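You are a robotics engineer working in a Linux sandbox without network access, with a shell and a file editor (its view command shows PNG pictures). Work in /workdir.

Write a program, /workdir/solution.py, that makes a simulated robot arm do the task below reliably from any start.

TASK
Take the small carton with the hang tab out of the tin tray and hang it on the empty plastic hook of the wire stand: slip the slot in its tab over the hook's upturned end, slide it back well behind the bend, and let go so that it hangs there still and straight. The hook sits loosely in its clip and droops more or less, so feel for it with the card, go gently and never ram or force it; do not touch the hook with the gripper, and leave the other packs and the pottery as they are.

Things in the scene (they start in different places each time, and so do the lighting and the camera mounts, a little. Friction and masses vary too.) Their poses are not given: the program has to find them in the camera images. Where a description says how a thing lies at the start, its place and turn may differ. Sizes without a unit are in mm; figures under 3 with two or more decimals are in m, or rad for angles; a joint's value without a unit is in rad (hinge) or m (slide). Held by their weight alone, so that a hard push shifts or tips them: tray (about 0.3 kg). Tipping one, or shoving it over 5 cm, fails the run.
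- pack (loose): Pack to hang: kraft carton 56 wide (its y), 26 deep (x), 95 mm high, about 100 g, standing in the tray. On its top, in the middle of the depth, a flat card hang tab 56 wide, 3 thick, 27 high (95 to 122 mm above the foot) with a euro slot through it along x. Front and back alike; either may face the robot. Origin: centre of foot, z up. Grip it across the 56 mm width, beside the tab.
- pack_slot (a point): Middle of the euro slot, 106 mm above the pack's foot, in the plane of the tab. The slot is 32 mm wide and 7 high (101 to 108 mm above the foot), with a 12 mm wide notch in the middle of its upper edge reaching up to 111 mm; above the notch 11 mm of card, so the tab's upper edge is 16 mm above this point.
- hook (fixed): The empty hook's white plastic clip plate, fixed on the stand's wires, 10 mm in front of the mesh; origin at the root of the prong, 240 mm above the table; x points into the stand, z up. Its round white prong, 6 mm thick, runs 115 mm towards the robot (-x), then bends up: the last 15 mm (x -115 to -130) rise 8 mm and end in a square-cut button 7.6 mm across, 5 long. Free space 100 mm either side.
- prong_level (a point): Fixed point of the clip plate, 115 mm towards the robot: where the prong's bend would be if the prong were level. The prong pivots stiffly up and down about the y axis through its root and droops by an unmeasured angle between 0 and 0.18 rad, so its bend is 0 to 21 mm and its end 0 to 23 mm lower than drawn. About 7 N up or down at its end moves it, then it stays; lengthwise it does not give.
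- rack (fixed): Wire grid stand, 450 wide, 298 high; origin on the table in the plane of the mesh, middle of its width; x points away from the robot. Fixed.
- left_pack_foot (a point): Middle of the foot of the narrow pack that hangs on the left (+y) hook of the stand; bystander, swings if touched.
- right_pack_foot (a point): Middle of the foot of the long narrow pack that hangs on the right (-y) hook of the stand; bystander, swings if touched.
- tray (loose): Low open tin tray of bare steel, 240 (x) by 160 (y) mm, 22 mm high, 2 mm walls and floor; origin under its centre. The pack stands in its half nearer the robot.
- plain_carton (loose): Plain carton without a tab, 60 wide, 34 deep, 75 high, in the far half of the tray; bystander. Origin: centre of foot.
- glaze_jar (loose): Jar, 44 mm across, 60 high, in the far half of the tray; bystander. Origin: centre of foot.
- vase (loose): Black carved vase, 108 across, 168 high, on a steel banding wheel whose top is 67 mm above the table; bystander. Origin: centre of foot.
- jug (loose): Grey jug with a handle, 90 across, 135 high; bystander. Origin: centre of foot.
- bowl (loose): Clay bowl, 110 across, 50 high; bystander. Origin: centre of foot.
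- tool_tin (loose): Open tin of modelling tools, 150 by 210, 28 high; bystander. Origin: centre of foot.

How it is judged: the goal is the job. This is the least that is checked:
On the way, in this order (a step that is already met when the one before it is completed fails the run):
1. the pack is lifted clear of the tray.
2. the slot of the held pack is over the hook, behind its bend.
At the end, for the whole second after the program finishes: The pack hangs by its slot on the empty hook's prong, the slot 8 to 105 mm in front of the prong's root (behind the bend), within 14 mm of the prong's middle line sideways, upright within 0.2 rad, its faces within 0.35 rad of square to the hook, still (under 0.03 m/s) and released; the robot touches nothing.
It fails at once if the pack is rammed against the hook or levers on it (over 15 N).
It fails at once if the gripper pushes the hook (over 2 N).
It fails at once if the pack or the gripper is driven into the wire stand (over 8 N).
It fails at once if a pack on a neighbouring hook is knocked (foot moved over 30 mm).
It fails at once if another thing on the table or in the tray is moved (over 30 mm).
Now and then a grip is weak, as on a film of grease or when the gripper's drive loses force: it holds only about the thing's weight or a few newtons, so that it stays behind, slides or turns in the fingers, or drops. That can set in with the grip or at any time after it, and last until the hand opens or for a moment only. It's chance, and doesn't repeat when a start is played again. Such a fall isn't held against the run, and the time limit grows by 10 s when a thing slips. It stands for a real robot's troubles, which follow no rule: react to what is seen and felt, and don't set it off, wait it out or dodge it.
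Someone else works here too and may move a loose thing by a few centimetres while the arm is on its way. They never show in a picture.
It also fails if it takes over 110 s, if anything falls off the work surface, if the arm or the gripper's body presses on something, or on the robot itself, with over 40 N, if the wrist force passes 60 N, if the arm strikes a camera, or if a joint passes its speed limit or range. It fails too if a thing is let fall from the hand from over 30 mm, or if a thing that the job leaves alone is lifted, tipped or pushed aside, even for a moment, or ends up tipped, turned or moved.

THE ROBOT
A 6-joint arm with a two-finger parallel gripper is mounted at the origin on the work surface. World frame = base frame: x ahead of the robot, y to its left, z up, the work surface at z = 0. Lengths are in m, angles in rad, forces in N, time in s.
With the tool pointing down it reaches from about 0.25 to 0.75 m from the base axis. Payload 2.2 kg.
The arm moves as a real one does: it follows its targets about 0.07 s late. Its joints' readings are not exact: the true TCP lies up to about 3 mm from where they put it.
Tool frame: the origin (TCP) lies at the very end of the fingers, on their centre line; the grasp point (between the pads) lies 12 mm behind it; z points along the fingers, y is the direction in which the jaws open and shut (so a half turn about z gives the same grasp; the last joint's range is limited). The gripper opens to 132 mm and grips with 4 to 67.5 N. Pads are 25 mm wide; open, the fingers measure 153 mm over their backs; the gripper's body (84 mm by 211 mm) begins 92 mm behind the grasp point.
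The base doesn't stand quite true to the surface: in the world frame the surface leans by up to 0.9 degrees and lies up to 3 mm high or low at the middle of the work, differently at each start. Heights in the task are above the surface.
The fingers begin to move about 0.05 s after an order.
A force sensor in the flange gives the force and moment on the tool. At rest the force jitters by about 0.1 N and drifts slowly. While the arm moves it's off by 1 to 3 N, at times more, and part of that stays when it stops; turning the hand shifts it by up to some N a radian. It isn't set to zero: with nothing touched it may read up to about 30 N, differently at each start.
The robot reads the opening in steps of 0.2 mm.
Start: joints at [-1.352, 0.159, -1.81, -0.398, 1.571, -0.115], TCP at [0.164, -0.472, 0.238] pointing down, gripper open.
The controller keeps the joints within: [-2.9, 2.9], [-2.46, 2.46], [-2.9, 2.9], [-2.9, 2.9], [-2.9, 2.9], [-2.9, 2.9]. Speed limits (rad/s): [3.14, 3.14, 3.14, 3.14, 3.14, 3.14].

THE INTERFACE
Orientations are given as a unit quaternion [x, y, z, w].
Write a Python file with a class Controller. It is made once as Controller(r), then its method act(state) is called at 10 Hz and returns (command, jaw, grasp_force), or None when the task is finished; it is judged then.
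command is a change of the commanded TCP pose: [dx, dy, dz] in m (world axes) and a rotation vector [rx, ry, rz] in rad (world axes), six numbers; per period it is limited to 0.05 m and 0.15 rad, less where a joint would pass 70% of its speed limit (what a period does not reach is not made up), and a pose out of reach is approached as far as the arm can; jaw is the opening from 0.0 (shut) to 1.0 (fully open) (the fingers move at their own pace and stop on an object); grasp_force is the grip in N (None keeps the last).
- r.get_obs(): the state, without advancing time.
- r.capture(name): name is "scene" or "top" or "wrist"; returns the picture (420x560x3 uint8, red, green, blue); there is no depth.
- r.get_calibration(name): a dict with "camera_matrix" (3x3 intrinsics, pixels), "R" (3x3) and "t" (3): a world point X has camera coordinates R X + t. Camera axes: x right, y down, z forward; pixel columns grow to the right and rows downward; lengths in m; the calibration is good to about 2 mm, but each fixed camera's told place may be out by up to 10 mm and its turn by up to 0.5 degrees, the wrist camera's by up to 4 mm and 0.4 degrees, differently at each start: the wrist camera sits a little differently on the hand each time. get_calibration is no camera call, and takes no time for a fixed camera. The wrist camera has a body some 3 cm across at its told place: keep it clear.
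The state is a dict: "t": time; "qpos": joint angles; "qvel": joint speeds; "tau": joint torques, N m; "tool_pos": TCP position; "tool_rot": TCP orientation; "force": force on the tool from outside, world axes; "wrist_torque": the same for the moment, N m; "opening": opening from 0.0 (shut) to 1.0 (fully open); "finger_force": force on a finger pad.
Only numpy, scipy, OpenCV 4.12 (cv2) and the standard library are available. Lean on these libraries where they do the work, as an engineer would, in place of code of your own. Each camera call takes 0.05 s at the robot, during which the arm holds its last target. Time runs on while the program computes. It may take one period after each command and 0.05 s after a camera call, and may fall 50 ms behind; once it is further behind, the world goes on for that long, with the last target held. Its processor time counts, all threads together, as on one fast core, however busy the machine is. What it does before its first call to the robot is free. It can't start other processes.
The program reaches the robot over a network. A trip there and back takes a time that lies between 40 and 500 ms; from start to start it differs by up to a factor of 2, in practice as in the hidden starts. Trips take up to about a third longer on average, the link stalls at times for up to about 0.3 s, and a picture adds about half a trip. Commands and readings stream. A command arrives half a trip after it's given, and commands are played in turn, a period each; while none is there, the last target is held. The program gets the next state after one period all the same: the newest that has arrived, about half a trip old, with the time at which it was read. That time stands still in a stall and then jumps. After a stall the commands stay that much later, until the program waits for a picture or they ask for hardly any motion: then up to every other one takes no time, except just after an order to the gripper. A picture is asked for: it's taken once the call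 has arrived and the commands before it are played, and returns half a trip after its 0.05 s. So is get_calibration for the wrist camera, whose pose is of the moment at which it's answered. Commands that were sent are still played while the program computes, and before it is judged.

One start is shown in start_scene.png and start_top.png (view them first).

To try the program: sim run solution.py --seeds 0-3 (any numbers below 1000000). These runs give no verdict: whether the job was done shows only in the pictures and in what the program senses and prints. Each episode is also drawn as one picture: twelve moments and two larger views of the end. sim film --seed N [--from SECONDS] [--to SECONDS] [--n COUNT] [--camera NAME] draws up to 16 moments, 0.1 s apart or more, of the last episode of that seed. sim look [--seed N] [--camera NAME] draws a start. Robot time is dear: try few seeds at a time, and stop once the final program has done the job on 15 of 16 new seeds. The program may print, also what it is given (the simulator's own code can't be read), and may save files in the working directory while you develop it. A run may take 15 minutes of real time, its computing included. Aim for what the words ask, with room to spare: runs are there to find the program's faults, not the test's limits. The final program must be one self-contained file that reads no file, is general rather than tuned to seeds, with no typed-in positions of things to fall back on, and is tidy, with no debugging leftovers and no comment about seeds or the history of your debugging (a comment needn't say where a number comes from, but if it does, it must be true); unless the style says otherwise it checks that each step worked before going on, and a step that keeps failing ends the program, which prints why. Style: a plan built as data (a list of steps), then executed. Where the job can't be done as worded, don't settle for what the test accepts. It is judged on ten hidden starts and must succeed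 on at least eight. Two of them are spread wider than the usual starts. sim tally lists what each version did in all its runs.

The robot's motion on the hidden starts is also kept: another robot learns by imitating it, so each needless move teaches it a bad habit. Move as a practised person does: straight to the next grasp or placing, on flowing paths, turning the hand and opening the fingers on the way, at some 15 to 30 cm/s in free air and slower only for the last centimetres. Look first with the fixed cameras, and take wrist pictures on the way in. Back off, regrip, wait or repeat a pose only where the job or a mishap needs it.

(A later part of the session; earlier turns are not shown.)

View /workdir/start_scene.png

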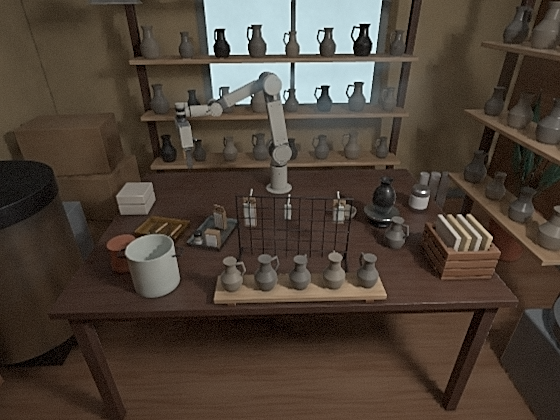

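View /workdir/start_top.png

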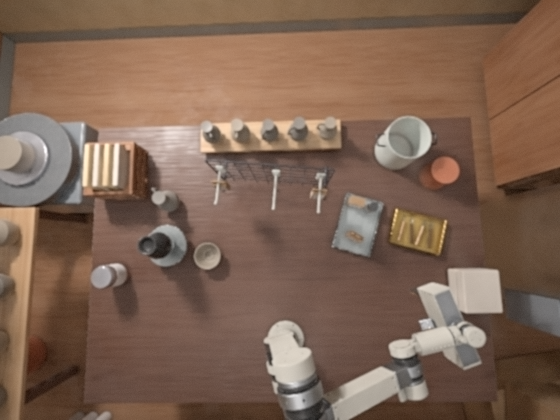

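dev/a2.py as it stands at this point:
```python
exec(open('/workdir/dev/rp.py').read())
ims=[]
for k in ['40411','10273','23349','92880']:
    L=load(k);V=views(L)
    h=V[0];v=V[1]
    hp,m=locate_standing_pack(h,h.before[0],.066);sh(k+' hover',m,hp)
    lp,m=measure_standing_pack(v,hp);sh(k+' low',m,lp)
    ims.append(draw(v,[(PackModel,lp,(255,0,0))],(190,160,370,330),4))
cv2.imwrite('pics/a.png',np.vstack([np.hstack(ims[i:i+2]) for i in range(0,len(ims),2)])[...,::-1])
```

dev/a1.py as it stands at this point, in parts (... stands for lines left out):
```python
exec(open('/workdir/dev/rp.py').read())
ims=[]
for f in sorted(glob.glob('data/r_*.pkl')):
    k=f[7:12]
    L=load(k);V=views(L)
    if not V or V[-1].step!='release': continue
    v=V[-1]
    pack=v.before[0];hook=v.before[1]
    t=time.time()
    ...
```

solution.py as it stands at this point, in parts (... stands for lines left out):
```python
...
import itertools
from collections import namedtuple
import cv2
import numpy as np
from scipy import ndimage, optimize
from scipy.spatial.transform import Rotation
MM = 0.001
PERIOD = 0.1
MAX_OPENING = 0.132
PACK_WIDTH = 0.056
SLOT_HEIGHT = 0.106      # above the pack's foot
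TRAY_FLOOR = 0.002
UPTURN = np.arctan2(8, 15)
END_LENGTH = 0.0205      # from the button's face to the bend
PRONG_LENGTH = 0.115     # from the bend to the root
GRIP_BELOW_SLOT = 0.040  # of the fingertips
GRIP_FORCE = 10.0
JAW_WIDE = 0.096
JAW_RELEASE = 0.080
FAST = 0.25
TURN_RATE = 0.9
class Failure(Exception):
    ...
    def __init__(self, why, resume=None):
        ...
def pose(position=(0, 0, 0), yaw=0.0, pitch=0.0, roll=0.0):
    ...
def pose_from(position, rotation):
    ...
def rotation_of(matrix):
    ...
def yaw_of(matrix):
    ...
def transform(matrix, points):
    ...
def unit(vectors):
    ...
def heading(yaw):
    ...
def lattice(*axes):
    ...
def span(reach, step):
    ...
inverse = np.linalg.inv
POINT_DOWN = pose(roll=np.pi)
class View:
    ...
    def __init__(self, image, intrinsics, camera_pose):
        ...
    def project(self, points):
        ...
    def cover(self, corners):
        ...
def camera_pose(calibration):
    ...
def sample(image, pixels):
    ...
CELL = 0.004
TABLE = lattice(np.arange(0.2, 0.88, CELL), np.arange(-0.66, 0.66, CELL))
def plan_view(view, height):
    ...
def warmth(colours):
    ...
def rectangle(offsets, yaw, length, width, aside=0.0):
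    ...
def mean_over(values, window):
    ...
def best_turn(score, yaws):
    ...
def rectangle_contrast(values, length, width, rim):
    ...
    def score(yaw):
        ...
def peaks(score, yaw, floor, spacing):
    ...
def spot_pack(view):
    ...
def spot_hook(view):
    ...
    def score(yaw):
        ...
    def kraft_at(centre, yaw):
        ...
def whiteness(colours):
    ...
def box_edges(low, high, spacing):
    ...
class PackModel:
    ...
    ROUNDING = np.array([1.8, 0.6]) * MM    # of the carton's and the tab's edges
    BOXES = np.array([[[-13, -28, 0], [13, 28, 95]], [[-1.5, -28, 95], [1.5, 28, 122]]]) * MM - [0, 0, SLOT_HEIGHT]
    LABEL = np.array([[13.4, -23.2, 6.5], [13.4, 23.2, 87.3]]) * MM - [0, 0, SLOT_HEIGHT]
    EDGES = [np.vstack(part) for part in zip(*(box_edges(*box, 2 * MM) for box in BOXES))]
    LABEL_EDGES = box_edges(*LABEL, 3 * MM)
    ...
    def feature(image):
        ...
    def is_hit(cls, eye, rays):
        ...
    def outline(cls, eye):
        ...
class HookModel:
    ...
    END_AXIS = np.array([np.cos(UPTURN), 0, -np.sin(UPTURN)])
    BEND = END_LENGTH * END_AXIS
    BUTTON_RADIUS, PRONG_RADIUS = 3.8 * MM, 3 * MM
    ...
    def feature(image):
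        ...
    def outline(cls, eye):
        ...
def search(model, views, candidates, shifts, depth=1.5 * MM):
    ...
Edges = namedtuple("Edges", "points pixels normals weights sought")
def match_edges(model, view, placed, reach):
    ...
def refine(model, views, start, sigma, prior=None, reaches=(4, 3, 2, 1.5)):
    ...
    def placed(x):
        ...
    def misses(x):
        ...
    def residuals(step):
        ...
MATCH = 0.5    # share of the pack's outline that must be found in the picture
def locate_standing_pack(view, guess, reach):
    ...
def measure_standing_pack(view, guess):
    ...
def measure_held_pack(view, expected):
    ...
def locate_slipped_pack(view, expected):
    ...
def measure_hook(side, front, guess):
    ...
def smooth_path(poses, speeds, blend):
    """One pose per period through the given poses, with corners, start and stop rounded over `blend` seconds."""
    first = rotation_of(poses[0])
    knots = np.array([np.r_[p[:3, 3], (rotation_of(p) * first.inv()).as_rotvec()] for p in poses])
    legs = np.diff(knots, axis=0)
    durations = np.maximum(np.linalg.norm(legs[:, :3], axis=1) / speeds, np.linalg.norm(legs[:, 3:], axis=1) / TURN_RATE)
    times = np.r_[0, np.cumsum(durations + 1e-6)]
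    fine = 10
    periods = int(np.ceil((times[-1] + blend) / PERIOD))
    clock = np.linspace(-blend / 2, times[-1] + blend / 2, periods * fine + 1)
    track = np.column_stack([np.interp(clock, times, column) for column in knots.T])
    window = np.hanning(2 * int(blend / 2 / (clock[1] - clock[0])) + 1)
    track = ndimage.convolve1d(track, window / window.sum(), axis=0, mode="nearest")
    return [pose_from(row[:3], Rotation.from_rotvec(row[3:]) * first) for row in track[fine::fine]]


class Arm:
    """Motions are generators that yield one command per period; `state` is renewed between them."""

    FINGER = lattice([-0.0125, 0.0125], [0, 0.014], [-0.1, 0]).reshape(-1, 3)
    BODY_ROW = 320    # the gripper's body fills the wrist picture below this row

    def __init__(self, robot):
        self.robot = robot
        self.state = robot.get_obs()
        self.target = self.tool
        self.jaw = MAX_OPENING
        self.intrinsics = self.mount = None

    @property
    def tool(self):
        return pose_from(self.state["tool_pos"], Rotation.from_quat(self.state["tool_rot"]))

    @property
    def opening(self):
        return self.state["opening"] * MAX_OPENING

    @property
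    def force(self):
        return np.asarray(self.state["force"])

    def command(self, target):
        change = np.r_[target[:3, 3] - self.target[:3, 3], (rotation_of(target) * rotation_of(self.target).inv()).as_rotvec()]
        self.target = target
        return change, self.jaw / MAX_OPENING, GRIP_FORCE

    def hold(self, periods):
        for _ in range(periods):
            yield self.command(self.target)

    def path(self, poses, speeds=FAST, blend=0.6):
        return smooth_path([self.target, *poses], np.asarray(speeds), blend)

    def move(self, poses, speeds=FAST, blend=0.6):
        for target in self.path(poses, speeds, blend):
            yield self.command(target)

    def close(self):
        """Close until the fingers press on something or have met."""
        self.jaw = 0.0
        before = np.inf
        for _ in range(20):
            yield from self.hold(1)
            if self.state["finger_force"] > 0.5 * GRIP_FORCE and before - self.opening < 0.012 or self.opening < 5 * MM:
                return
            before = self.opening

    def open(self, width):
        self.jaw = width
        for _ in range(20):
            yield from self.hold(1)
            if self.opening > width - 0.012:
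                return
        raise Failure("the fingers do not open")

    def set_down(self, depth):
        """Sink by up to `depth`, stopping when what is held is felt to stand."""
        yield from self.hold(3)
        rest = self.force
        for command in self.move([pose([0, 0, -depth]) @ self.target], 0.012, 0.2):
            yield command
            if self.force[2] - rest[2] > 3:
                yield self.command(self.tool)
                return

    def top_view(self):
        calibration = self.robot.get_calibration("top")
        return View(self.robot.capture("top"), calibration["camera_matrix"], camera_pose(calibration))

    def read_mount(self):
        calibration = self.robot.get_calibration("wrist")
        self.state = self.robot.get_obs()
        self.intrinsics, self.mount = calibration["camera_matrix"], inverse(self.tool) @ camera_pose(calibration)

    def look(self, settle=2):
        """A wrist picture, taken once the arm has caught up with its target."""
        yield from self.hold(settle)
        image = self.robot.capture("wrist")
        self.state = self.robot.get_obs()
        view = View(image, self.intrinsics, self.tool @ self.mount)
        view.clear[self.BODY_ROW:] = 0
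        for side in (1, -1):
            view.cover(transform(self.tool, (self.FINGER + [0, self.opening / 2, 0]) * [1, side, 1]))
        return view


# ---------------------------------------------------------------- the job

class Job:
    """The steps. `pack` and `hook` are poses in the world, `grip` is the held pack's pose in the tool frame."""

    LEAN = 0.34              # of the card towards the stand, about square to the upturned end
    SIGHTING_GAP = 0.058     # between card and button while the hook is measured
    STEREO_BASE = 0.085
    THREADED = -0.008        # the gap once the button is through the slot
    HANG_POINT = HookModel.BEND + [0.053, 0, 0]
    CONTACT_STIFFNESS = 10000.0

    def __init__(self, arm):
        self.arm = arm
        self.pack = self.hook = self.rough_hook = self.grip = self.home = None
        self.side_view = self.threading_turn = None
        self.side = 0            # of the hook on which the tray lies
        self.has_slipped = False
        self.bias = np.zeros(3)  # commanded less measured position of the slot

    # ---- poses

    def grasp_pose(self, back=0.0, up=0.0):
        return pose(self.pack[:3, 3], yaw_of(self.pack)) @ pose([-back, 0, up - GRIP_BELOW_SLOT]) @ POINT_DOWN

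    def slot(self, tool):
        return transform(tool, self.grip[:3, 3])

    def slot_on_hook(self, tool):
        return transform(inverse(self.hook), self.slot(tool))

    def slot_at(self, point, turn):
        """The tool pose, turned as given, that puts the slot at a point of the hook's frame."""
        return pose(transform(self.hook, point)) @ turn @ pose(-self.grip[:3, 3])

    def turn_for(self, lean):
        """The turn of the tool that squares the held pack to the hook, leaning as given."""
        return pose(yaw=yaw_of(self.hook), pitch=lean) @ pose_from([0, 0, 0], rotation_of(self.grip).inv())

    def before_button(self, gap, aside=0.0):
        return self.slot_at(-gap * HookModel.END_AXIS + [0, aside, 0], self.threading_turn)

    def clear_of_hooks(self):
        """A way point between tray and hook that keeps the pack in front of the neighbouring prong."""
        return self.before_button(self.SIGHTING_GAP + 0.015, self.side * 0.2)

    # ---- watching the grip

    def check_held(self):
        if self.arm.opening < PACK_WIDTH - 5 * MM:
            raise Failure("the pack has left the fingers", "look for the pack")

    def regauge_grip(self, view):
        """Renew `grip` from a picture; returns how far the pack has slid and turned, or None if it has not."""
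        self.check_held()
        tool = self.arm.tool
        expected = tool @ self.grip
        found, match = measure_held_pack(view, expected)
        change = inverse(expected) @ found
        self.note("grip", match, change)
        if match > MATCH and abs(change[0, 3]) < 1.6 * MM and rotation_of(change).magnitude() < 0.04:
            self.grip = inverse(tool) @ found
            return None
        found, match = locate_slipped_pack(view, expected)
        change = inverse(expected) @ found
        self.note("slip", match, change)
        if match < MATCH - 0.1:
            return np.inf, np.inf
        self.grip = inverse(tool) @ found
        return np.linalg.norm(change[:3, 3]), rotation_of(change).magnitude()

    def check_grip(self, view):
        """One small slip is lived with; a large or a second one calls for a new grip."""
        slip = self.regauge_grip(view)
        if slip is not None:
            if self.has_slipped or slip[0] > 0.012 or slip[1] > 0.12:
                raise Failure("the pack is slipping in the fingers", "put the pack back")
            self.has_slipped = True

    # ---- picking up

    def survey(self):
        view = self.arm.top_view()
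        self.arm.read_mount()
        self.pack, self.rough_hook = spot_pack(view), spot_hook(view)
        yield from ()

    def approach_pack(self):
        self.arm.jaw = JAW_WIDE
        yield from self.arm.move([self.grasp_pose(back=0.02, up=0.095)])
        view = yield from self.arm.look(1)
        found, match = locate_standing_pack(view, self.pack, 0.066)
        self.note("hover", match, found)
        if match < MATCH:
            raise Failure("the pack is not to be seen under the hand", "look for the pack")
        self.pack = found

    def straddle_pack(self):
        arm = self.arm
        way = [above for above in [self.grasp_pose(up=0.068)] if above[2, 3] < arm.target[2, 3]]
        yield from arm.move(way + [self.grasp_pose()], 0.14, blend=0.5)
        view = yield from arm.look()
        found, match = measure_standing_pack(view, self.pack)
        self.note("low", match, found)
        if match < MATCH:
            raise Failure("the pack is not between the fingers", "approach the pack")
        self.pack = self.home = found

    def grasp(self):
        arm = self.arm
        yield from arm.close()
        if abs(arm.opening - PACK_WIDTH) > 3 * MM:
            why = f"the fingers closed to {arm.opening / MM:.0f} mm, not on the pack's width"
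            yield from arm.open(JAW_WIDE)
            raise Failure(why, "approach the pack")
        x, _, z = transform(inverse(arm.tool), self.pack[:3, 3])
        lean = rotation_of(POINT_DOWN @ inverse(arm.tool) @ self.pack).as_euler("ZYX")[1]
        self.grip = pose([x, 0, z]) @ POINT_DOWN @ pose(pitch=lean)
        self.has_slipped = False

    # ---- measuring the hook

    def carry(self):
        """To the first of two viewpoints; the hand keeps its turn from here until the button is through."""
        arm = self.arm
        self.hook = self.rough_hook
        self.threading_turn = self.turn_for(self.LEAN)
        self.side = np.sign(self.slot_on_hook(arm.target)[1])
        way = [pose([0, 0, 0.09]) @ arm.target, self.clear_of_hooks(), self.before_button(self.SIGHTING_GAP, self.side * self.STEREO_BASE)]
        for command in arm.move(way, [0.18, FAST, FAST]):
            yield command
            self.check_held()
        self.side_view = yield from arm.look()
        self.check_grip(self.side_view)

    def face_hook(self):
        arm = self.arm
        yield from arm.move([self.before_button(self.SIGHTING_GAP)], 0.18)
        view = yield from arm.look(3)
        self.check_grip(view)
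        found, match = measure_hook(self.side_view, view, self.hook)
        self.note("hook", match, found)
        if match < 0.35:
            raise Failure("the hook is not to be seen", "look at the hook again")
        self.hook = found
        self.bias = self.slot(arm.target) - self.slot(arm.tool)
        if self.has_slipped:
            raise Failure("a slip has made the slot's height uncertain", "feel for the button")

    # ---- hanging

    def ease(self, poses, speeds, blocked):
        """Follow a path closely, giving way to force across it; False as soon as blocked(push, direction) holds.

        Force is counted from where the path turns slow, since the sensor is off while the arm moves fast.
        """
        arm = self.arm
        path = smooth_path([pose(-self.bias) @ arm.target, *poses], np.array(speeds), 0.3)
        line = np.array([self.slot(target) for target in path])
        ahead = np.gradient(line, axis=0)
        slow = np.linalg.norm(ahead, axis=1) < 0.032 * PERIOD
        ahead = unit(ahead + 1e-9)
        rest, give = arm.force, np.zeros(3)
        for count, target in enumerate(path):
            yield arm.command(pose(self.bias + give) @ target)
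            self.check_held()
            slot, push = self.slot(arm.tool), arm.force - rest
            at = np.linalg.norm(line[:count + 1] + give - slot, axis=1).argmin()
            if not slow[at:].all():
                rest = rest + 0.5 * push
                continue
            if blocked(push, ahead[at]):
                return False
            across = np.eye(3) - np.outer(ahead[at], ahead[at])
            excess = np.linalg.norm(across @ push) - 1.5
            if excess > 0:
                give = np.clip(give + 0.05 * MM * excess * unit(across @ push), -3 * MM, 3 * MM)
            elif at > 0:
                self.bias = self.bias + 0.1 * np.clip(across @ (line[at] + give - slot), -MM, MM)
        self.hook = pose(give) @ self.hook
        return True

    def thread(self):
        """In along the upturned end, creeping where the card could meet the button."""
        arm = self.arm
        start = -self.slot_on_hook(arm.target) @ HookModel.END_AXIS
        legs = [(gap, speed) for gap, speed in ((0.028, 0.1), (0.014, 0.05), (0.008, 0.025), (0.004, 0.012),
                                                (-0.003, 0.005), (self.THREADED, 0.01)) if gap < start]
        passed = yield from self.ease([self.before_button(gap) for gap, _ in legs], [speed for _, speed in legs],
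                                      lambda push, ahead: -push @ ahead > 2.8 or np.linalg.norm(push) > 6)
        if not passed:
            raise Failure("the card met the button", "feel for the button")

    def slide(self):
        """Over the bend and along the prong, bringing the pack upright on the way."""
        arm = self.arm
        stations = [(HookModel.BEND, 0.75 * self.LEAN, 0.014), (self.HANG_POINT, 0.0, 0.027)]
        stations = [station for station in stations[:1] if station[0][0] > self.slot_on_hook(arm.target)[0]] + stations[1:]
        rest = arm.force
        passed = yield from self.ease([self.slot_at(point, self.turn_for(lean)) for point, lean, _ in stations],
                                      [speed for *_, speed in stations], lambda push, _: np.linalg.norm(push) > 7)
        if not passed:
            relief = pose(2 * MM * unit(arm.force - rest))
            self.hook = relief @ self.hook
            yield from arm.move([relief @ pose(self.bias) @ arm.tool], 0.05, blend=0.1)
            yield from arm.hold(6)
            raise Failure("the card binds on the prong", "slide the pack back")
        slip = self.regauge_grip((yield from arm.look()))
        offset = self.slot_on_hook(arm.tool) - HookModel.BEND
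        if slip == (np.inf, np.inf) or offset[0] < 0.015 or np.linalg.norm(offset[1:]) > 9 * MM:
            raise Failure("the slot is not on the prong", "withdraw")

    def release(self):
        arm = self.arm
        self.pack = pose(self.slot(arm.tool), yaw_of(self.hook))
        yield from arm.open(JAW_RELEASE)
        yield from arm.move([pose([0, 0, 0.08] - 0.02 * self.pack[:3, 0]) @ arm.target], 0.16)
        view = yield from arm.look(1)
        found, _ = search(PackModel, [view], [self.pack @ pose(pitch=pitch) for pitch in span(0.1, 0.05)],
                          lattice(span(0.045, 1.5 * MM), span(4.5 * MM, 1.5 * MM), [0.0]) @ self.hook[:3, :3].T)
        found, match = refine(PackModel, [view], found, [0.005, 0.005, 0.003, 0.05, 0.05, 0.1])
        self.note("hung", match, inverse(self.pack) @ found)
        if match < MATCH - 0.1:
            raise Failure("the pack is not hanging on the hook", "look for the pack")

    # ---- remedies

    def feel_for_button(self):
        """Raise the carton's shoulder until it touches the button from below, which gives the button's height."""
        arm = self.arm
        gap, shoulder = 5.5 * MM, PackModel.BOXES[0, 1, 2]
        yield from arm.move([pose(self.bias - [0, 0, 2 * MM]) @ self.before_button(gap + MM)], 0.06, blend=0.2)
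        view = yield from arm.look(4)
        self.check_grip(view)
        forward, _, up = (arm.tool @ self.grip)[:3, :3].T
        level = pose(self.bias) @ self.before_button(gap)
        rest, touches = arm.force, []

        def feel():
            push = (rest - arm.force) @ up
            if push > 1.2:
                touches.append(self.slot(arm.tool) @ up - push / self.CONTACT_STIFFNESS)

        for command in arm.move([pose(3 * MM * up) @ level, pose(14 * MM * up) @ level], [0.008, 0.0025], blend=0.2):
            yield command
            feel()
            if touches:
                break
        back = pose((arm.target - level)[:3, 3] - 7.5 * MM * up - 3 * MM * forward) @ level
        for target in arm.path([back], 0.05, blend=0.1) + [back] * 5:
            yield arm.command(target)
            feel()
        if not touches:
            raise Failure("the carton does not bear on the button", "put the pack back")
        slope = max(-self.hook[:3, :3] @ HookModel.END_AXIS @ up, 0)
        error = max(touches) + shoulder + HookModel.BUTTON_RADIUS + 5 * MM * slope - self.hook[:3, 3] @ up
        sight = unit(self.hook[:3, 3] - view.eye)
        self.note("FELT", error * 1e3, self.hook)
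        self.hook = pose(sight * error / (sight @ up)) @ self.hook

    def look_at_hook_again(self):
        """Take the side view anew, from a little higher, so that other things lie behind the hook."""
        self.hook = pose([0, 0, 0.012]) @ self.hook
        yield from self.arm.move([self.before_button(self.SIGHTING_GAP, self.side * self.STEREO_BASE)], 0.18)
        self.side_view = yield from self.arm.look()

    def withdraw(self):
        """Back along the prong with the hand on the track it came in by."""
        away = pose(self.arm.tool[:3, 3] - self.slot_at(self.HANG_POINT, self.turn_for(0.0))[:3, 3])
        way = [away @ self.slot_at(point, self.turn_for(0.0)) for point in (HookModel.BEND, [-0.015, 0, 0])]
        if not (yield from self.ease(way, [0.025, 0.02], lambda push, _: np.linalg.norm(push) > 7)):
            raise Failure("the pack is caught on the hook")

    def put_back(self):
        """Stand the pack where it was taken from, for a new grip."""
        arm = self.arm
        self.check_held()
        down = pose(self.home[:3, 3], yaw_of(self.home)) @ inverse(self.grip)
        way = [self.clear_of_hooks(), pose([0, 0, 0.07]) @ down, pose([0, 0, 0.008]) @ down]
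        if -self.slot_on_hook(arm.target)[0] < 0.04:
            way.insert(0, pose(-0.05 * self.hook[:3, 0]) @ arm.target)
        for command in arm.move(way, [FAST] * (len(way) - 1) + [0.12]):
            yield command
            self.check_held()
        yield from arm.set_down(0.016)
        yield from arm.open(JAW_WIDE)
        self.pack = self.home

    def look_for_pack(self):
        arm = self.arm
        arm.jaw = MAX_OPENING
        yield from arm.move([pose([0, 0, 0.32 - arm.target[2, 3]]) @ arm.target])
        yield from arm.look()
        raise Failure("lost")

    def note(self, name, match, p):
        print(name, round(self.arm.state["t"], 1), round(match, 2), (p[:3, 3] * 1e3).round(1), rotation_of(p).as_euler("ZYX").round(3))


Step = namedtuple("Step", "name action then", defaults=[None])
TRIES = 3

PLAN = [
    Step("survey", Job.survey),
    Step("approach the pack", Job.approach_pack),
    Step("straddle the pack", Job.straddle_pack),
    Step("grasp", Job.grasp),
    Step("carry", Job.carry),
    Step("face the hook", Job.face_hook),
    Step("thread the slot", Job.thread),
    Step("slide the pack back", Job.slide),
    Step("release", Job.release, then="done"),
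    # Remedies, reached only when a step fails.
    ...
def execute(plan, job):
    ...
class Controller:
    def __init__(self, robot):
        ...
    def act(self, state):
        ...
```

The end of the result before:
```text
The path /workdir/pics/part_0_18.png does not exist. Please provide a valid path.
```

```bash
cd /workdir && cat > dev/a2.py <<'E'
exec(open('/workdir/dev/rp.py').read())
for f in sorted(glob.glob('data/r_*.pkl'))+sorted(glob.glob('data/gt/r_*.pkl')):
    L=pickle.load(open(f,'rb'));V=views(L)
    h=V[0];v=V[1]
    hp,m=locate_standing_pack(h,h.before[0],.066)
    guess=hp;view=v
    axes = np.array([guess[:3, 0], guess[:3, 1], unit(guess[:3, 3] - view.eye)])
    found, _ = search(PackModel, [view], [guess], lattice(span(5 * MM, MM), span(5 * MM, MM), span(0.014, 2 * MM)) @ axes, MM)
    out=[];t=time.process_time()
    for dz in (0,-3,3):
        p,m=refine(PackModel, [view], pose([0,0,dz*MM])@found, [0.01, 0.01, 0.01, 0.008, 0.008, 0.1], pose(found[:3, 3], yaw_of(guess)), (3, 2, 1.5, 1.5))
        out.append('%.2f z%.1f'%(m,p[2,3]*1e3))
    print(f[-9:-4],'hover %.1f'%(hp[2,3]*1e3),'search %.1f'%(found[2,3]*1e3),out,round(time.process_time()-t,2))
E
OMP_NUM_THREADS=1 python3 dev/a2.py
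```

View /workdir/pics/part_1_18.png

```text
10273 hover 106.4 search 106.5 ['0.91 z107.5', '0.91 z107.5', '0.91 z107.5'] 0.05
23349 hover 107.3 search 109.1 ['0.88 z108.4', '0.88 z108.4', '0.88 z108.4'] 0.05
33965 hover 112.5 search 114.3 ['0.94 z113.9', '0.94 z113.9', '0.94 z113.9'] 0.05
39978 hover 110.2 search 112.0 ['0.88 z111.7', '0.88 z111.7', '0.88 z111.7'] 0.05
40411 hover 104.7 search 101.1 ['0.82 z101.9', '0.82 z101.9', '0.91 z106.0'] 0.05
67419 hover 102.5 search 102.5 ['0.91 z103.8', '0.91 z103.8', '0.91 z103.8'] 0.05
82890 hover 112.2 search 110.4 ['0.89 z112.9', '0.83 z108.9', '0.89 z112.9'] 0.05
92880 hover 108.8 search 110.6 ['0.88 z111.4', '0.89 z111.4', '0.89 z111.4'] 0.05
04559 hover 105.2 search 103.4 ['0.80 z104.3', '0.74 z100.2', '0.80 z104.3'] 0.05
05351 hover 106.4 search 108.2 ['0.92 z108.1', '0.92 z108.1', '0.91 z108.1'] 0.05
13666 hover 108.1 search 108.1 ['0.81 z109.3', '0.81 z109.3', '0.81 z109.3'] 0.05
14562 hover 104.9 search 113.9 ['0.81 z112.2', '0.81 z112.2', '0.81 z112.2'] 0.05
32161 hover 107.8 search 107.8 ['0.97 z108.8', '0.97 z108.9', '0.83 z111.6'] 0.05
33703 hover 107.5 search 107.5 ['0.86 z108.0', '0.86 z108.0', '0.86 z108.0'] 0.06
42704 hover 105.7 search 104.0 ['0.89 z104.4', '0.89 z104.4', '0.89 z104.4'] 0.05
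46186 hover 106.1 search 104.3 ['0.92 z104.6', '0.92 z104.6', '0.92 z104.6'] 0.05
46807 hover 111.3 search 111.4 ['0.89 z112.8', '0.90 z112.8', '0.90 z112.8'] 0.05
53792 hover 105.3 search 103.5 ['0.87 z102.9', '0.87 z102.9', '0.87 z102.9'] 0.05
53877 hover 107.6 search 105.9 ['0.83 z107.9', '0.84 z107.9', '0.83 z107.9'] 0.05
63032 hover 106.0 search 107.8 ['0.72 z108.5', '0.71 z108.5', '0.72 z108.5'] 0.06
93608 hover 105.2 search 105.2 ['0.86 z105.6', '0.86 z105.6', '0.86 z105.6'] 0.06
```

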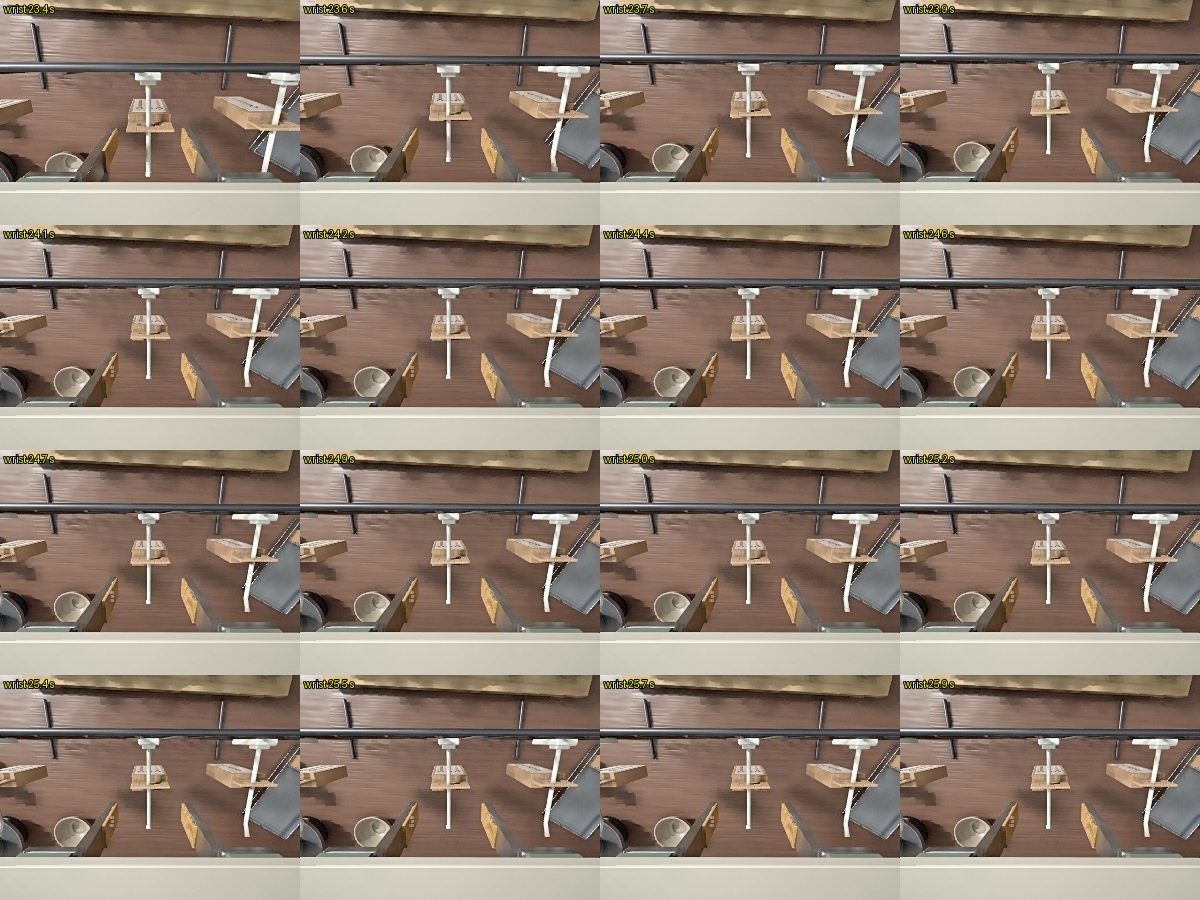

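```bash
cd /workdir && cat > dev/a2.py <<'E'
exec(open('/workdir/dev/rp.py').read())
ims=[]
for f in sorted(glob.glob('data/r_*.pkl'))+sorted(glob.glob('data/gt/r_*.pkl')):
    L=pickle.load(open(f,'rb'));V=views(L)
    h=V[0];v=V[1]
    hp,m=locate_standing_pack(h,h.before[0],.066)
    guess=hp;view=v
    axes = np.array([guess[:3, 0], guess[:3, 1], unit(guess[:3, 3] - view.eye)])
    found, _ = search(PackModel, [view], [guess], lattice(span(5 * MM, MM), span(5 * MM, MM), span(0.014, 2 * MM)) @ axes, MM)
    out=[];t=time.process_time();ps=[]
    for dz in (-7,-3.5,0,3.5,7):
        p,m=refine(PackModel, [view], pose([0,0,dz*MM])@found, [0.01, 0.01, 0.01, 0.008, 0.008, 0.1], pose(found[:3, 3], yaw_of(guess)), (3, 2, 1.5, 1.5))
        out.append('%.2f z%.1f'%(m,p[2,3]*1e3));ps.append(p)
    print(f[-9:-4],'hover %.1f'%(hp[2,3]*1e3),'search %.1f'%(found[2,3]*1e3),out,round(time.process_time()-t,2))
    if '14562' in f: ims=[draw(v,[(PackModel,p,(255,0,0))],(190,160,370,330),4) for p in (ps[2],ps[0])]
cv2.imwrite('pics/a.png',np.hstack(ims)[...,::-1])
E
OMP_NUM_THREADS=1 python3 dev/a2.py
```

View /workdir/pics/a.png

```text
10273 hover 106.4 search 106.5 ['0.88 z107.1', '0.91 z107.5', '0.91 z107.5', '0.91 z107.5', '0.77 z111.5'] 0.1
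23349 hover 107.3 search 109.1 ['0.83 z104.7', '0.88 z108.4', '0.88 z108.4', '0.88 z108.4', '0.66 z113.3'] 0.09
33965 hover 112.5 search 114.3 ['0.86 z109.8', '0.94 z113.9', '0.94 z113.9', '0.94 z113.9', '0.66 z119.4'] 0.09
39978 hover 110.2 search 112.0 ['0.88 z111.7', '0.88 z111.7', '0.88 z111.7', '0.88 z111.7', '0.68 z116.1'] 0.1
40411 hover 104.7 search 101.1 ['0.92 z106.0', '0.82 z101.9', '0.82 z101.9', '0.91 z106.0', '0.92 z106.0'] 0.09
67419 hover 102.5 search 102.5 ['0.74 z104.2', '0.91 z103.8', '0.91 z103.8', '0.91 z103.8', '0.74 z108.1'] 0.11
82890 hover 112.2 search 110.4 ['0.83 z108.9', '0.83 z108.9', '0.89 z112.9', '0.90 z112.9', '0.75 z118.3'] 0.09
92880 hover 108.8 search 110.6 ['0.82 z107.7', '0.89 z111.4', '0.88 z111.4', '0.89 z111.4', '0.64 z118.5'] 0.09
04559 hover 105.2 search 103.4 ['0.71 z100.1', '0.73 z100.2', '0.80 z104.3', '0.81 z104.3', '0.75 z105.3'] 0.1
05351 hover 106.4 search 108.2 ['0.81 z104.1', '0.92 z108.1', '0.92 z108.1', '0.91 z108.1', '0.86 z109.1'] 0.1
13666 hover 108.1 search 108.1 ['0.82 z109.4', '0.81 z109.3', '0.81 z109.3', '0.80 z109.3', '0.70 z115.0'] 0.1
14562 hover 104.9 search 113.9 ['0.77 z108.8', '0.81 z112.2', '0.81 z112.2', '0.81 z112.2', '0.64 z116.9'] 0.09
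32161 hover 107.8 search 107.8 ['0.74 z103.5', '0.97 z108.9', '0.97 z108.8', '0.87 z111.2', '0.79 z113.0'] 0.11
33703 hover 107.5 search 107.5 ['0.74 z104.9', '0.73 z105.0', '0.86 z108.0', '0.86 z108.0', '0.87 z109.7'] 0.1
42704 hover 105.7 search 104.0 ['0.75 z100.8', '0.75 z100.8', '0.89 z104.4', '0.89 z104.4', '0.91 z104.3'] 0.08
46186 hover 106.1 search 104.3 ['0.78 z100.4', '0.78 z100.4', '0.92 z104.6', '0.92 z104.6', '0.77 z106.4'] 0.09
46807 hover 111.3 search 111.4 ['0.74 z107.4', '0.74 z107.4', '0.89 z112.8', '0.90 z112.8', '0.73 z118.1'] 0.09
53792 hover 105.3 search 103.5 ['0.78 z99.4', '0.87 z102.9', '0.87 z102.9', '0.87 z102.9', '0.75 z105.9'] 0.1
53877 hover 107.6 search 105.9 ['0.74 z102.7', '0.74 z102.7', '0.83 z107.9', '0.83 z107.9', '0.74 z113.6'] 0.1
63032 hover 106.0 search 107.8 ['0.73 z108.6', '0.72 z108.5', '0.72 z108.5', '0.71 z108.5', '0.71 z110.2'] 0.11
93608 hover 105.2 search 105.2 ['0.75 z101.7', '0.85 z105.6', '0.86 z105.6', '0.87 z105.6', '0.74 z110.7'] 0.1
```

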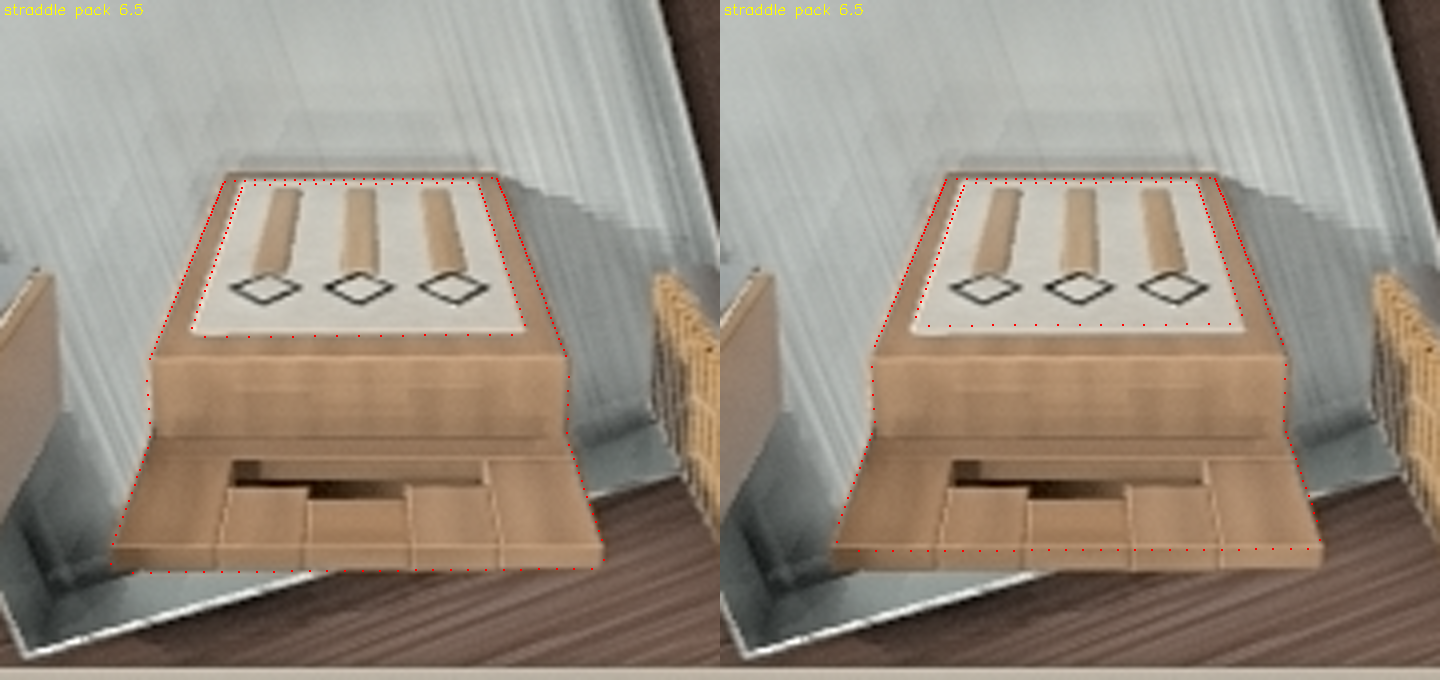

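```bash
cd /workdir && cat > dev/a3.py <<'E'
exec(open('/workdir/dev/rp.py').read())
for k in ['23349','92880','39978']:
    print(k);trace(load(k),['thread the slot','slide the pack back','release'],2)
E
python3 dev/a3.py | sed 's/thread the slot/T/;s/slide the pack back/S/'
```

```text
23349
T 12.64 cmd [-64.09  10.33  -2.42] meas [-65.07   9.27  -1.62] F [0. 0. 0.] 10.0 55.7
T 13.64 cmd [-50.62   6.54  -2.09] meas [-65.01  10.5   -1.66] F [-0.22 -0.51 -0.02] 10.0 55.7
T 13.84 cmd [-32.     1.39  -1.63] meas [-65.01  10.5   -1.66] F [ 0.03 -0.68 -0.26] 10.0 55.7
T 14.01 cmd [-19.88   0.04  -1.32] meas [-64.61  10.52  -1.55] F [-0.28 -0.6  -0.01] 10.0 55.7
T 14.24 cmd [-11.84   0.04  -1.11] meas [-49.04   7.22  -1.1 ] F [ 0.56  0.48 -0.69] 10.0 55.7
T 14.43 cmd [-7.36  0.05 -0.99] meas [-30.76   1.18  -1.  ] F [ 0.28 -0.59 -0.44] 10.0 55.7
T 14.64 cmd [-4.86  0.05 -0.92] meas [-18.72  -0.48  -0.65] F [-0.32 -1.31 -0.47] 10.0 55.7
T 14.84 cmd [-3.11  0.09 -0.88] meas [-11.42  -0.46  -0.27] F [ 0.17 -0.41 -0.38] 10.0 55.7
T 15.02 cmd [-2.12  0.18 -0.86] meas [-7.74 -0.44 -0.17] F [-0.5 -1.  -0.2] 10.0 55.7
T 15.24 cmd [-1.14  0.27 -0.84] meas [-4.99 -0.42 -0.07] F [-0.22 -0.49 -0.27] 10.0 55.7
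T 15.43 cmd [-0.16  0.35 -0.82] meas [-3.4  -0.41 -0.07] F [-0.17 -0.74 -0.3 ] 10.0 55.7
T 15.62 cmd [ 0.83  0.43 -0.81] meas [-2.47 -0.4  -0.01] F [-0.13 -0.78 -0.28] 10.0 55.7
T 15.84 cmd [ 1.81  0.51 -0.79] meas [-1.39 -0.38 -0.01] F [-0.37 -0.52 -0.36] 10.0 55.7
T 16.04 cmd [ 2.79  0.58 -0.77] meas [-0.4  -0.37  0.02] F [-0.65 -0.26 -0.57] 10.0 55.7
T 16.24 cmd [ 4.09  0.66 -0.74] meas [ 0.59 -0.36  0.03] F [ 0.09 -0.8  -0.39] 10.0 55.7
T 16.44 cmd [ 6.04  0.73 -0.69] meas [ 1.58 -0.35  0.05] F [ 0.08 -1.07 -0.35] 10.0 55.7
T 16.62 cmd [ 7.95  0.8  -0.64] meas [ 2.49 -0.34  0.07] F [-0.22 -0.6  -0.34] 10.0 55.7
T 16.83 cmd [ 8.47  0.87 -0.63] meas [ 3.82 -0.33  0.13] F [-0.41 -0.83 -0.3 ] 10.0 55.7
S 17.04 cmd [ 9.06  0.87 -0.61] meas [ 5.8  -0.31  0.16] F [-0.23 -0.5  -0.28] 10.0 55.7
S 17.24 cmd [11.24  0.87 -0.54] meas [ 7.67 -0.28  0.19] F [ 0.24 -0.47 -0.4 ] 10.0 55.7
S 17.43 cmd [13.48  0.88 -0.47] meas [ 8.17 -0.28  0.16] F [-0.13 -0.45 -0.37] 10.0 55.7
S 17.64 cmd [15.72  0.88 -0.42] meas [ 8.3  -0.28  0.24] F [-0.39 -0.88 -1.17] 10.0 55.7
S 17.84 cmd [17.96  0.92 -0.45] meas [11.85 -0.18  0.79] F [-0.38 -0.84 -0.69] 10.0 55.7
S 18.04 cmd [20.24  0.93 -0.17] meas [14.21  0.07 -1.42] F [ 0.49 -0.84 -0.54] 10.0 55.7
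S 18.24 cmd [23.56  0.9   1.57] meas [16.04  0.23 -0.83] F [ 0.25 -0.78 -0.62] 10.0 55.7
S 18.43 cmd [27.41  0.83  3.95] meas [17.75  0.38  0.1 ] F [ 0.15 -0.96 -0.62] 10.0 55.7
S 18.64 cmd [31.27  0.74  6.23] meas [20.03  0.5   0.64] F [ 0.08 -0.21 -0.76] 10.0 55.7
S 18.83 cmd [35.15  0.63  8.45] meas [23.05  0.56  2.26] F [-0.01 -0.68 -0.81] 10.0 55.7
S 19.04 cmd [39.04  0.52 10.63] meas [27.04  0.62  4.79] F [ 0.38 -1.11 -1.1 ] 10.0 55.7
S 19.24 cmd [42.94  0.39 12.78] meas [30.89  0.66  7.05] F [ 0.53 -0.81 -0.37] 10.0 55.7
S 19.44 cmd [46.85  0.25 14.92] meas [34.75  0.72  9.27] F [ 0.11 -0.8  -0.02] 10.0 55.7
S 19.63 cmd [50.75  0.1  17.06] meas [38.48  0.77 11.34] F [-0.16 -0.46 -0.65] 10.0 55.7
S 19.84 cmd [54.65 -0.02 19.18] meas [42.52  0.61 13.6 ] F [-0.02 -0.4  -0.83] 10.0 55.7
S 20.03 cmd [58.57 -0.13 21.28] meas [46.19  0.56 15.81] F [ 0.36 -0.08 -0.32] 10.0 55.7
S 20.23 cmd [62.52 -0.23 23.31] meas [49.91  0.53 18.25] F [ 0.41 -1.22 -0.33] 10.0 55.7
S 20.43 cmd [66.36 -0.28 25.27] meas [53.46  0.52 20.59] F [ 0.45 -0.79 -2.21] 10.0 55.7
S 20.64 cmd [67.51 -0.26 25.62] meas [56.97  0.51 22.92] F [ 0.93 -0.65 -4.7 ] 10.0 55.7
S 20.84 cmd [67.29 -0.34 26.05] meas [61.2  -0.49 25.81] F [ 0.88 -0.33 -3.9 ] 10.0 55.7
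release 21.73 cmd [67.35 -0.38 26.07] meas [67.12 -1.07 27.22] F [ 0.69 -0.38  0.1 ] 10.0 55.7
release 21.94 cmd [67.35 -0.38 26.07] meas [67.13 -1.07 27.17] F [ 0.66 -0.65 -0.07] 10.0 55.7
release 22.14 cmd [67.35 -0.38 26.07] meas [67.13 -1.06 27.16] F [ 0.28 -0.57  0.31] 0.0 56.1
release 22.33 cmd [66.6  -0.38 27.07] meas [67.13 -1.06 27.19] F [ 0.27 -0.79  1.11] 0.0 79.1
release 22.54 cmd [58.83 -0.38 37.4 ] meas [67.13 -1.07 27.19] F [ 0.35 -0.46  0.82] 0.0 80.0
release 22.73 cmd [42.56 -0.38 59.02] meas [67.13 -1.07 27.2 ] F [ 0.14 -0.46  0.71] 0.0 80.0
release 22.93 cmd [26.29 -0.38 80.64] meas [66.79 -1.08 26.65] F [ 0.4  -0.75  0.8 ] 0.0 80.0
release 23.12 cmd [18.52 -0.38 90.97] meas [60.52 -1.12 27.56] F [ 0.63  0.82 -0.31] 0.0 80.0
release 23.32 cmd [17.77 -0.38 91.97] meas [44.89 -1.16 53.71] F [ 0.21 -1.24  0.58] 0.0 80.0
release 23.51 cmd [17.77 -0.38 91.97] meas [28.8  -1.22 75.6 ] F [-0.53 -0.5   0.68] 0.0 80.0
92880
T 12.54 cmd [-65.61   3.15  -0.  ] meas [-66.57   0.42  -1.35] F [0. 0. 0.] 10.0 55.7
T 13.62 cmd [-51.67   2.01  -1.27] meas [-66.46   3.24   0.76] F [-0.41 -0.47  0.64] 10.0 55.7
T 13.81 cmd [-32.42   0.47  -2.97] meas [-66.45   3.24   0.79] F [-0.52 -0.37  1.07] 10.0 55.7
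T 14.03 cmd [-20.01   0.04  -2.71] meas [-66.25   3.23   1.33] F [-0.43 -0.27  0.05] 10.0 55.7
T 14.22 cmd [-11.92   0.04  -1.87] meas [-56.4    2.97   2.67] F [-0.52 -0.7   0.29] 10.0 55.7
T 14.43 cmd [-7.42  0.04 -1.4 ] meas [-34.23   1.07  -1.89] F [-0.26 -0.38  1.15] 10.0 55.7
T 14.62 cmd [-4.91  0.04 -1.14] meas [-20.76  -0.12  -1.99] F [-1.15  0.96  0.73] 10.0 55.7
T 14.83 cmd [-3.14  0.09 -1.06] meas [-11.82  -0.5   -0.15] F [-0.5  -0.1   0.94] 10.0 55.7
T 15.01 cmd [-2.14  0.21 -1.09] meas [-8.17 -0.63 -0.32] F [-0.89 -0.11  0.82] 10.0 55.7
T 15.22 cmd [-1.15  0.35 -1.06] meas [-5.41 -0.72 -0.19] F [-0.57 -0.35  0.91] 10.0 55.7
T 15.43 cmd [-0.17  0.5  -1.02] meas [-3.62 -0.77 -0.11] F [-0.43 -0.11  0.66] 10.0 55.7
T 15.62 cmd [ 0.81  0.66 -0.94] meas [-2.63 -0.8  -0.22] F [-0.23  0.12  0.78] 10.0 55.7
T 15.82 cmd [ 1.79  0.82 -0.84] meas [-1.63 -0.83 -0.18] F [-0.5   0.01  1.35] 10.0 55.7
T 16.03 cmd [ 2.77  0.99 -0.72] meas [-0.59 -0.86 -0.16] F [-0.47  0.08  1.26] 10.0 55.7
T 16.23 cmd [ 4.06  1.17 -0.57] meas [ 0.35 -0.89 -0.08] F [-0.34  0.24  1.51] 10.0 55.7
T 16.41 cmd [ 6.    1.35 -0.34] meas [ 1.26 -0.91  0.01] F [-0.54 -0.11  1.05] 10.0 55.7
T 16.63 cmd [ 7.89  1.52 -0.12] meas [ 2.36 -0.73  0.15] F [-0.56 -0.11  1.18] 10.0 55.7
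T 16.82 cmd [ 8.41  1.51 -0.05] meas [3.37 0.3  0.26] F [-0.02 -0.28  0.9 ] 10.0 55.7
S 16.99 cmd [9.01 1.5  0.02] meas [4.99 0.67 0.45] F [-0.29  0.11  0.91] 10.0 55.7
S 17.22 cmd [11.16  1.49  0.25] meas [7.18 0.98 0.66] F [-0.4  -0.12  1.32] 10.0 55.7
S 17.41 cmd [13.37  1.48  0.49] meas [8.09 1.04 0.73] F [-0.01  0.25  1.19] 10.0 55.7
S 17.62 cmd [15.59  1.47  0.72] meas [8.09 1.07 0.74] F [-0.25  0.49  1.14] 10.0 55.7
S 17.82 cmd [17.82  1.26  0.78] meas [11.05  1.04  2.12] F [-0.37  0.17  0.95] 10.0 55.7
S 18.02 cmd [20.05  1.05  1.12] meas [13.49  1.06 -0.11] F [ 0.36 -0.48  0.8 ] 10.0 55.7
S 18.23 cmd [23.2   0.85  3.04] meas [15.51  1.06 -0.17] F [-0.67 -0.32  1.34] 10.0 55.7
S 18.43 cmd [26.87  0.65  5.77] meas [17.12  1.03  1.24] F [-0.13 -0.34  0.83] 10.0 55.7
S 18.63 cmd [30.54  0.45  8.41] meas [19.25  0.99  1.73] F [-0.29  0.02  0.99] 10.0 55.7
S 18.83 cmd [34.22  0.25 10.97] meas [22.1   0.97  3.28] F [ 0.11 -0.02  0.65] 10.0 55.7
S 19.02 cmd [37.93  0.06 13.49] meas [25.44  0.96  5.87] F [0.09 0.37 1.37] 10.0 55.7
S 19.23 cmd [41.65 -0.13 15.96] meas [29.24  0.95  8.59] F [ 0.68  0.01 -0.  ] 10.0 55.7
S 19.43 cmd [45.38 -0.32 18.42] meas [32.91  0.95 11.16] F [ 0.16 -0.43  0.8 ] 10.0 55.7
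S 19.62 cmd [49.11 -0.51 20.85] meas [36.6   0.96 13.69] F [ 0.17 -0.69  0.64] 10.0 55.7
S 19.81 cmd [52.85 -0.67 23.28] meas [40.02  0.62 15.96] F [0.27 0.18 0.63] 10.0 55.7
S 20.03 cmd [56.58 -0.59 25.69] meas [44.28 -0.62 18.75] F [ 0.34 -0.18  0.73] 10.0 55.7
S 20.23 cmd [60.33 -0.41 28.08] meas [47.97 -0.99 21.3 ] F [ 0.58 -0.31  0.56] 10.0 55.7
S 20.43 cmd [63.99 -0.21 30.35] meas [51.44 -1.15 23.92] F [0.57 0.14 0.63] 10.0 55.7
S 20.62 cmd [65.05 -0.1  30.91] meas [54.93 -1.16 26.69] F [ 0.8   0.45 -0.71] 10.0 55.7
S 20.79 cmd [65.   -0.12 30.98] meas [57.65 -1.17 28.98] F [ 1.32 -0.37 -1.86] 10.0 55.7
release 21.80 cmd [65.02 -0.24 30.99] meas [64.93 -1.29 32.52] F [ 1.11 -0.21  0.76] 10.0 55.7
release 21.98 cmd [65.02 -0.24 30.99] meas [64.78 -1.28 31.92] F [1.13 0.   0.47] 10.0 55.7
release 22.17 cmd [65.02 -0.24 30.99] meas [64.78 -1.28 31.93] F [ 1.25 -0.08  0.58] 10.0 55.7
release 22.37 cmd [64.27 -0.24 31.98] meas [64.79 -1.28 31.99] F [ 0.39 -0.13  1.51] 0.0 78.4
release 22.59 cmd [56.5  -0.24 42.31] meas [64.79 -1.28 31.98] F [ 0.56 -0.24  1.53] 0.0 80.0
release 22.77 cmd [40.24 -0.24 63.93] meas [64.79 -1.29 31.97] F [ 0.44 -0.18  1.43] 0.0 80.0
release 23.00 cmd [23.97 -0.24 85.56] meas [64.39 -1.26 31.32] F [ 0.62 -0.08  1.95] 0.0 80.0
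release 23.19 cmd [16.2  -0.24 95.89] meas [58.34 -1.1  32.36] F [ 0.84 -0.28 -0.62] 0.0 80.0
release 23.39 cmd [15.45 -0.24 96.88] meas [42.76 -0.97 58.57] F [0.77 0.27 1.89] 0.0 80.0
release 23.60 cmd [15.45 -0.24 96.88] meas [25.99 -0.77 81.11] F [ 0.08 -0.56  2.52] 0.0 80.0
39978
T 12.93 cmd [-56.71 -10.31   3.76] meas [-61.84 -12.14   5.58] F [0. 0. 0.] 10.0 55.7
T 13.12 cmd [-39.25  -4.04  -0.17] meas [-61.84 -12.15   5.58] F [-0.15  0.09 -0.12] 10.0 55.7
T 13.33 cmd [-24.22   0.1   -2.5 ] meas [-60.06 -11.84   5.31] F [-0.81  0.38  0.32] 10.0 55.7
T 13.52 cmd [-14.75   0.19  -1.87] meas [-46.81  -8.23   2.06] F [-0.05  1.02  0.21] 10.0 55.7
T 13.71 cmd [-9.15  0.2  -1.46] meas [-30.41  -2.13  -1.7 ] F [0.29 0.65 0.32] 10.0 55.7
T 13.93 cmd [-5.98  0.2  -1.23] meas [-17.96   0.65  -1.41] F [-0.25  1.07 -0.24] 10.0 55.7
T 14.12 cmd [-3.78  0.11 -1.11] meas [-11.15   2.02  -0.42] F [ 0.26  1.07 -0.48] 10.0 55.7
T 14.33 cmd [-2.65 -0.09 -1.12] meas [-7.24  2.34 -0.18] F [0.22 1.28 0.19] 10.0 55.7
T 14.51 cmd [-1.68 -0.28 -1.09] meas [-5.12  0.88 -0.18] F [0.07 1.48 0.44] 10.0 55.7
T 14.73 cmd [-0.7  -0.27 -1.03] meas [-3.23 -0.31 -0.2 ] F [-0.17  0.95  0.43] 10.0 55.7
T 14.92 cmd [ 0.28 -0.15 -0.96] meas [-2.41 -0.66 -0.19] F [-0.5   1.12  0.03] 10.0 55.7
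T 15.12 cmd [ 1.25  0.01 -0.87] meas [-1.45 -0.77 -0.22] F [-0.47  0.66 -0.07] 10.0 55.7
T 15.32 cmd [ 2.22  0.15 -0.75] meas [-0.5  -0.69 -0.31] F [-0.52  1.02 -0.31] 10.0 55.7
T 15.53 cmd [ 3.23  0.27 -0.62] meas [ 0.45 -0.54 -0.26] F [-0.61  0.75 -0.78] 10.0 55.7
T 15.72 cmd [ 4.97  0.36 -0.44] meas [ 1.42 -0.39 -0.17] F [-0.8   0.8  -1.44] 10.0 55.7
T 15.93 cmd [ 6.91  0.42 -0.25] meas [ 2.38 -0.25 -0.05] F [-1.04  0.87 -1.44] 10.0 55.7
T 16.12 cmd [ 8.29  0.45 -0.11] meas [ 3.67 -0.14  0.11] F [-1.04  1.06 -1.75] 10.0 55.7
S 16.32 cmd [ 8.39  0.46 -0.1 ] meas [ 5.93 -0.06  0.83] F [-0.67  0.52 -0.41] 10.0 55.7
S 16.53 cmd [9.97 0.46 0.02] meas [ 7.79 -0.01  1.01] F [-0.38  0.25 -0.3 ] 10.0 55.7
S 16.73 cmd [12.17  0.45  0.19] meas [ 8.17 -0.    0.98] F [-0.68  0.81 -0.1 ] 10.0 55.7
S 16.93 cmd [14.38  0.45  0.29] meas [8.44 0.07 1.17] F [-1.08  0.03 -1.86] 10.0 55.7
S 17.12 cmd [16.59  0.41  0.36] meas [12.12  0.05  1.07] F [-0.22  0.55  0.36] 10.0 55.7
S 17.33 cmd [18.8   0.5   0.73] meas [14.44 -0.46 -0.75] F [-0.23  0.1   0.08] 10.0 55.7
S 17.52 cmd [21.24  0.58  1.39] meas [15.83 -0.27  0.69] F [-0.39  0.88 -0.43] 10.0 55.7
S 17.73 cmd [24.89  0.61  3.72] meas [17.78 -0.09  1.34] F [-0.23  0.78  0.08] 10.0 55.7
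S 17.92 cmd [28.66  0.61  6.14] meas [19.77  0.05  1.8 ] F [-0.04  0.86 -0.43] 10.0 55.7
S 18.12 cmd [32.47  0.53  8.55] meas [22.95  0.61  3.48] F [-0.65  0.85 -0.81] 10.0 55.7
S 18.31 cmd [36.28  0.45 10.93] meas [26.48  0.32  5.82] F [-0.2   0.74 -0.43] 10.0 55.7
S 18.52 cmd [40.09  0.42 13.31] meas [30.62  0.14  8.46] F [-0.17  0.72 -0.7 ] 10.0 55.7
S 18.73 cmd [43.9   0.41 15.67] meas [34.42  0.04 10.86] F [-1.    0.8  -1.09] 10.0 55.7
S 18.93 cmd [47.7   0.41 18.03] meas [38.39 -0.05 13.34] F [ 0.27  1.31 -1.43] 10.0 55.7
S 19.12 cmd [51.53  0.42 20.35] meas [41.98 -0.11 15.75] F [-0.54  1.27 -1.43] 10.0 55.7
S 19.32 cmd [55.36  0.44 22.65] meas [45.5  -0.17 18.3 ] F [-0.06  0.72 -1.27] 10.0 55.7
S 19.52 cmd [59.2   0.46 24.94] meas [49.03 -0.24 20.95] F [-0.52  1.59 -2.78] 10.0 55.7
S 19.73 cmd [63.16  0.49 27.01] meas [52.67 -0.36 23.7 ] F [ 0.34  1.07 -5.57] 10.0 55.7
S 19.93 cmd [66.07  0.54 28.38] meas [56.68 -0.36 26.25] F [-0.14  1.73 -4.58] 10.0 55.7
S 20.11 cmd [65.81  0.42 29.  ] meas [60.57 -0.42 29.12] F [-0.81  1.13 -2.69] 10.0 55.7
release 20.32 cmd [65.76  0.41 28.98] meas [64.55 -0.51 30.25] F [-0.83  1.56 -1.8 ] 10.0 55.7
release 21.04 cmd [65.76  0.41 28.98] meas [65.64 -0.57 30.08] F [-0.47  1.13 -1.88] 10.0 55.7
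release 21.23 cmd [65.76  0.41 28.98] meas [65.65 -0.57 30.16] F [-1.24  1.12 -0.89] 0.0 59.0
release 21.44 cmd [65.01  0.41 29.98] meas [65.64 -0.56 30.13] F [-1.13  1.38 -1.12] 0.0 79.7
release 21.64 cmd [57.24  0.41 40.31] meas [65.64 -0.57 30.13] F [-1.11  1.12 -1.53] 0.0 80.0
release 21.85 cmd [40.97  0.41 61.93] meas [65.64 -0.56 30.12] F [-0.99  1.24 -1.19] 0.0 80.0
release 22.05 cmd [24.71  0.41 83.55] meas [61.85 -1.19 28.7 ] F [-0.37  1.47 -2.03] 0.0 80.0
release 22.23 cmd [16.94  0.41 93.88] meas [48.71 -0.35 49.06] F [-1.41  0.87 -0.82] 0.0 80.0
release 22.44 cmd [16.19  0.41 94.88] meas [30.7  -0.13 73.89] F [-0.68  0.95 -0.71] 0.0 80.0
release 22.65 cmd [16.19  0.41 94.88] meas [18.62 -0.01 91.29] F [-0.62  1.53 -0.74] 0.0 80.0
```

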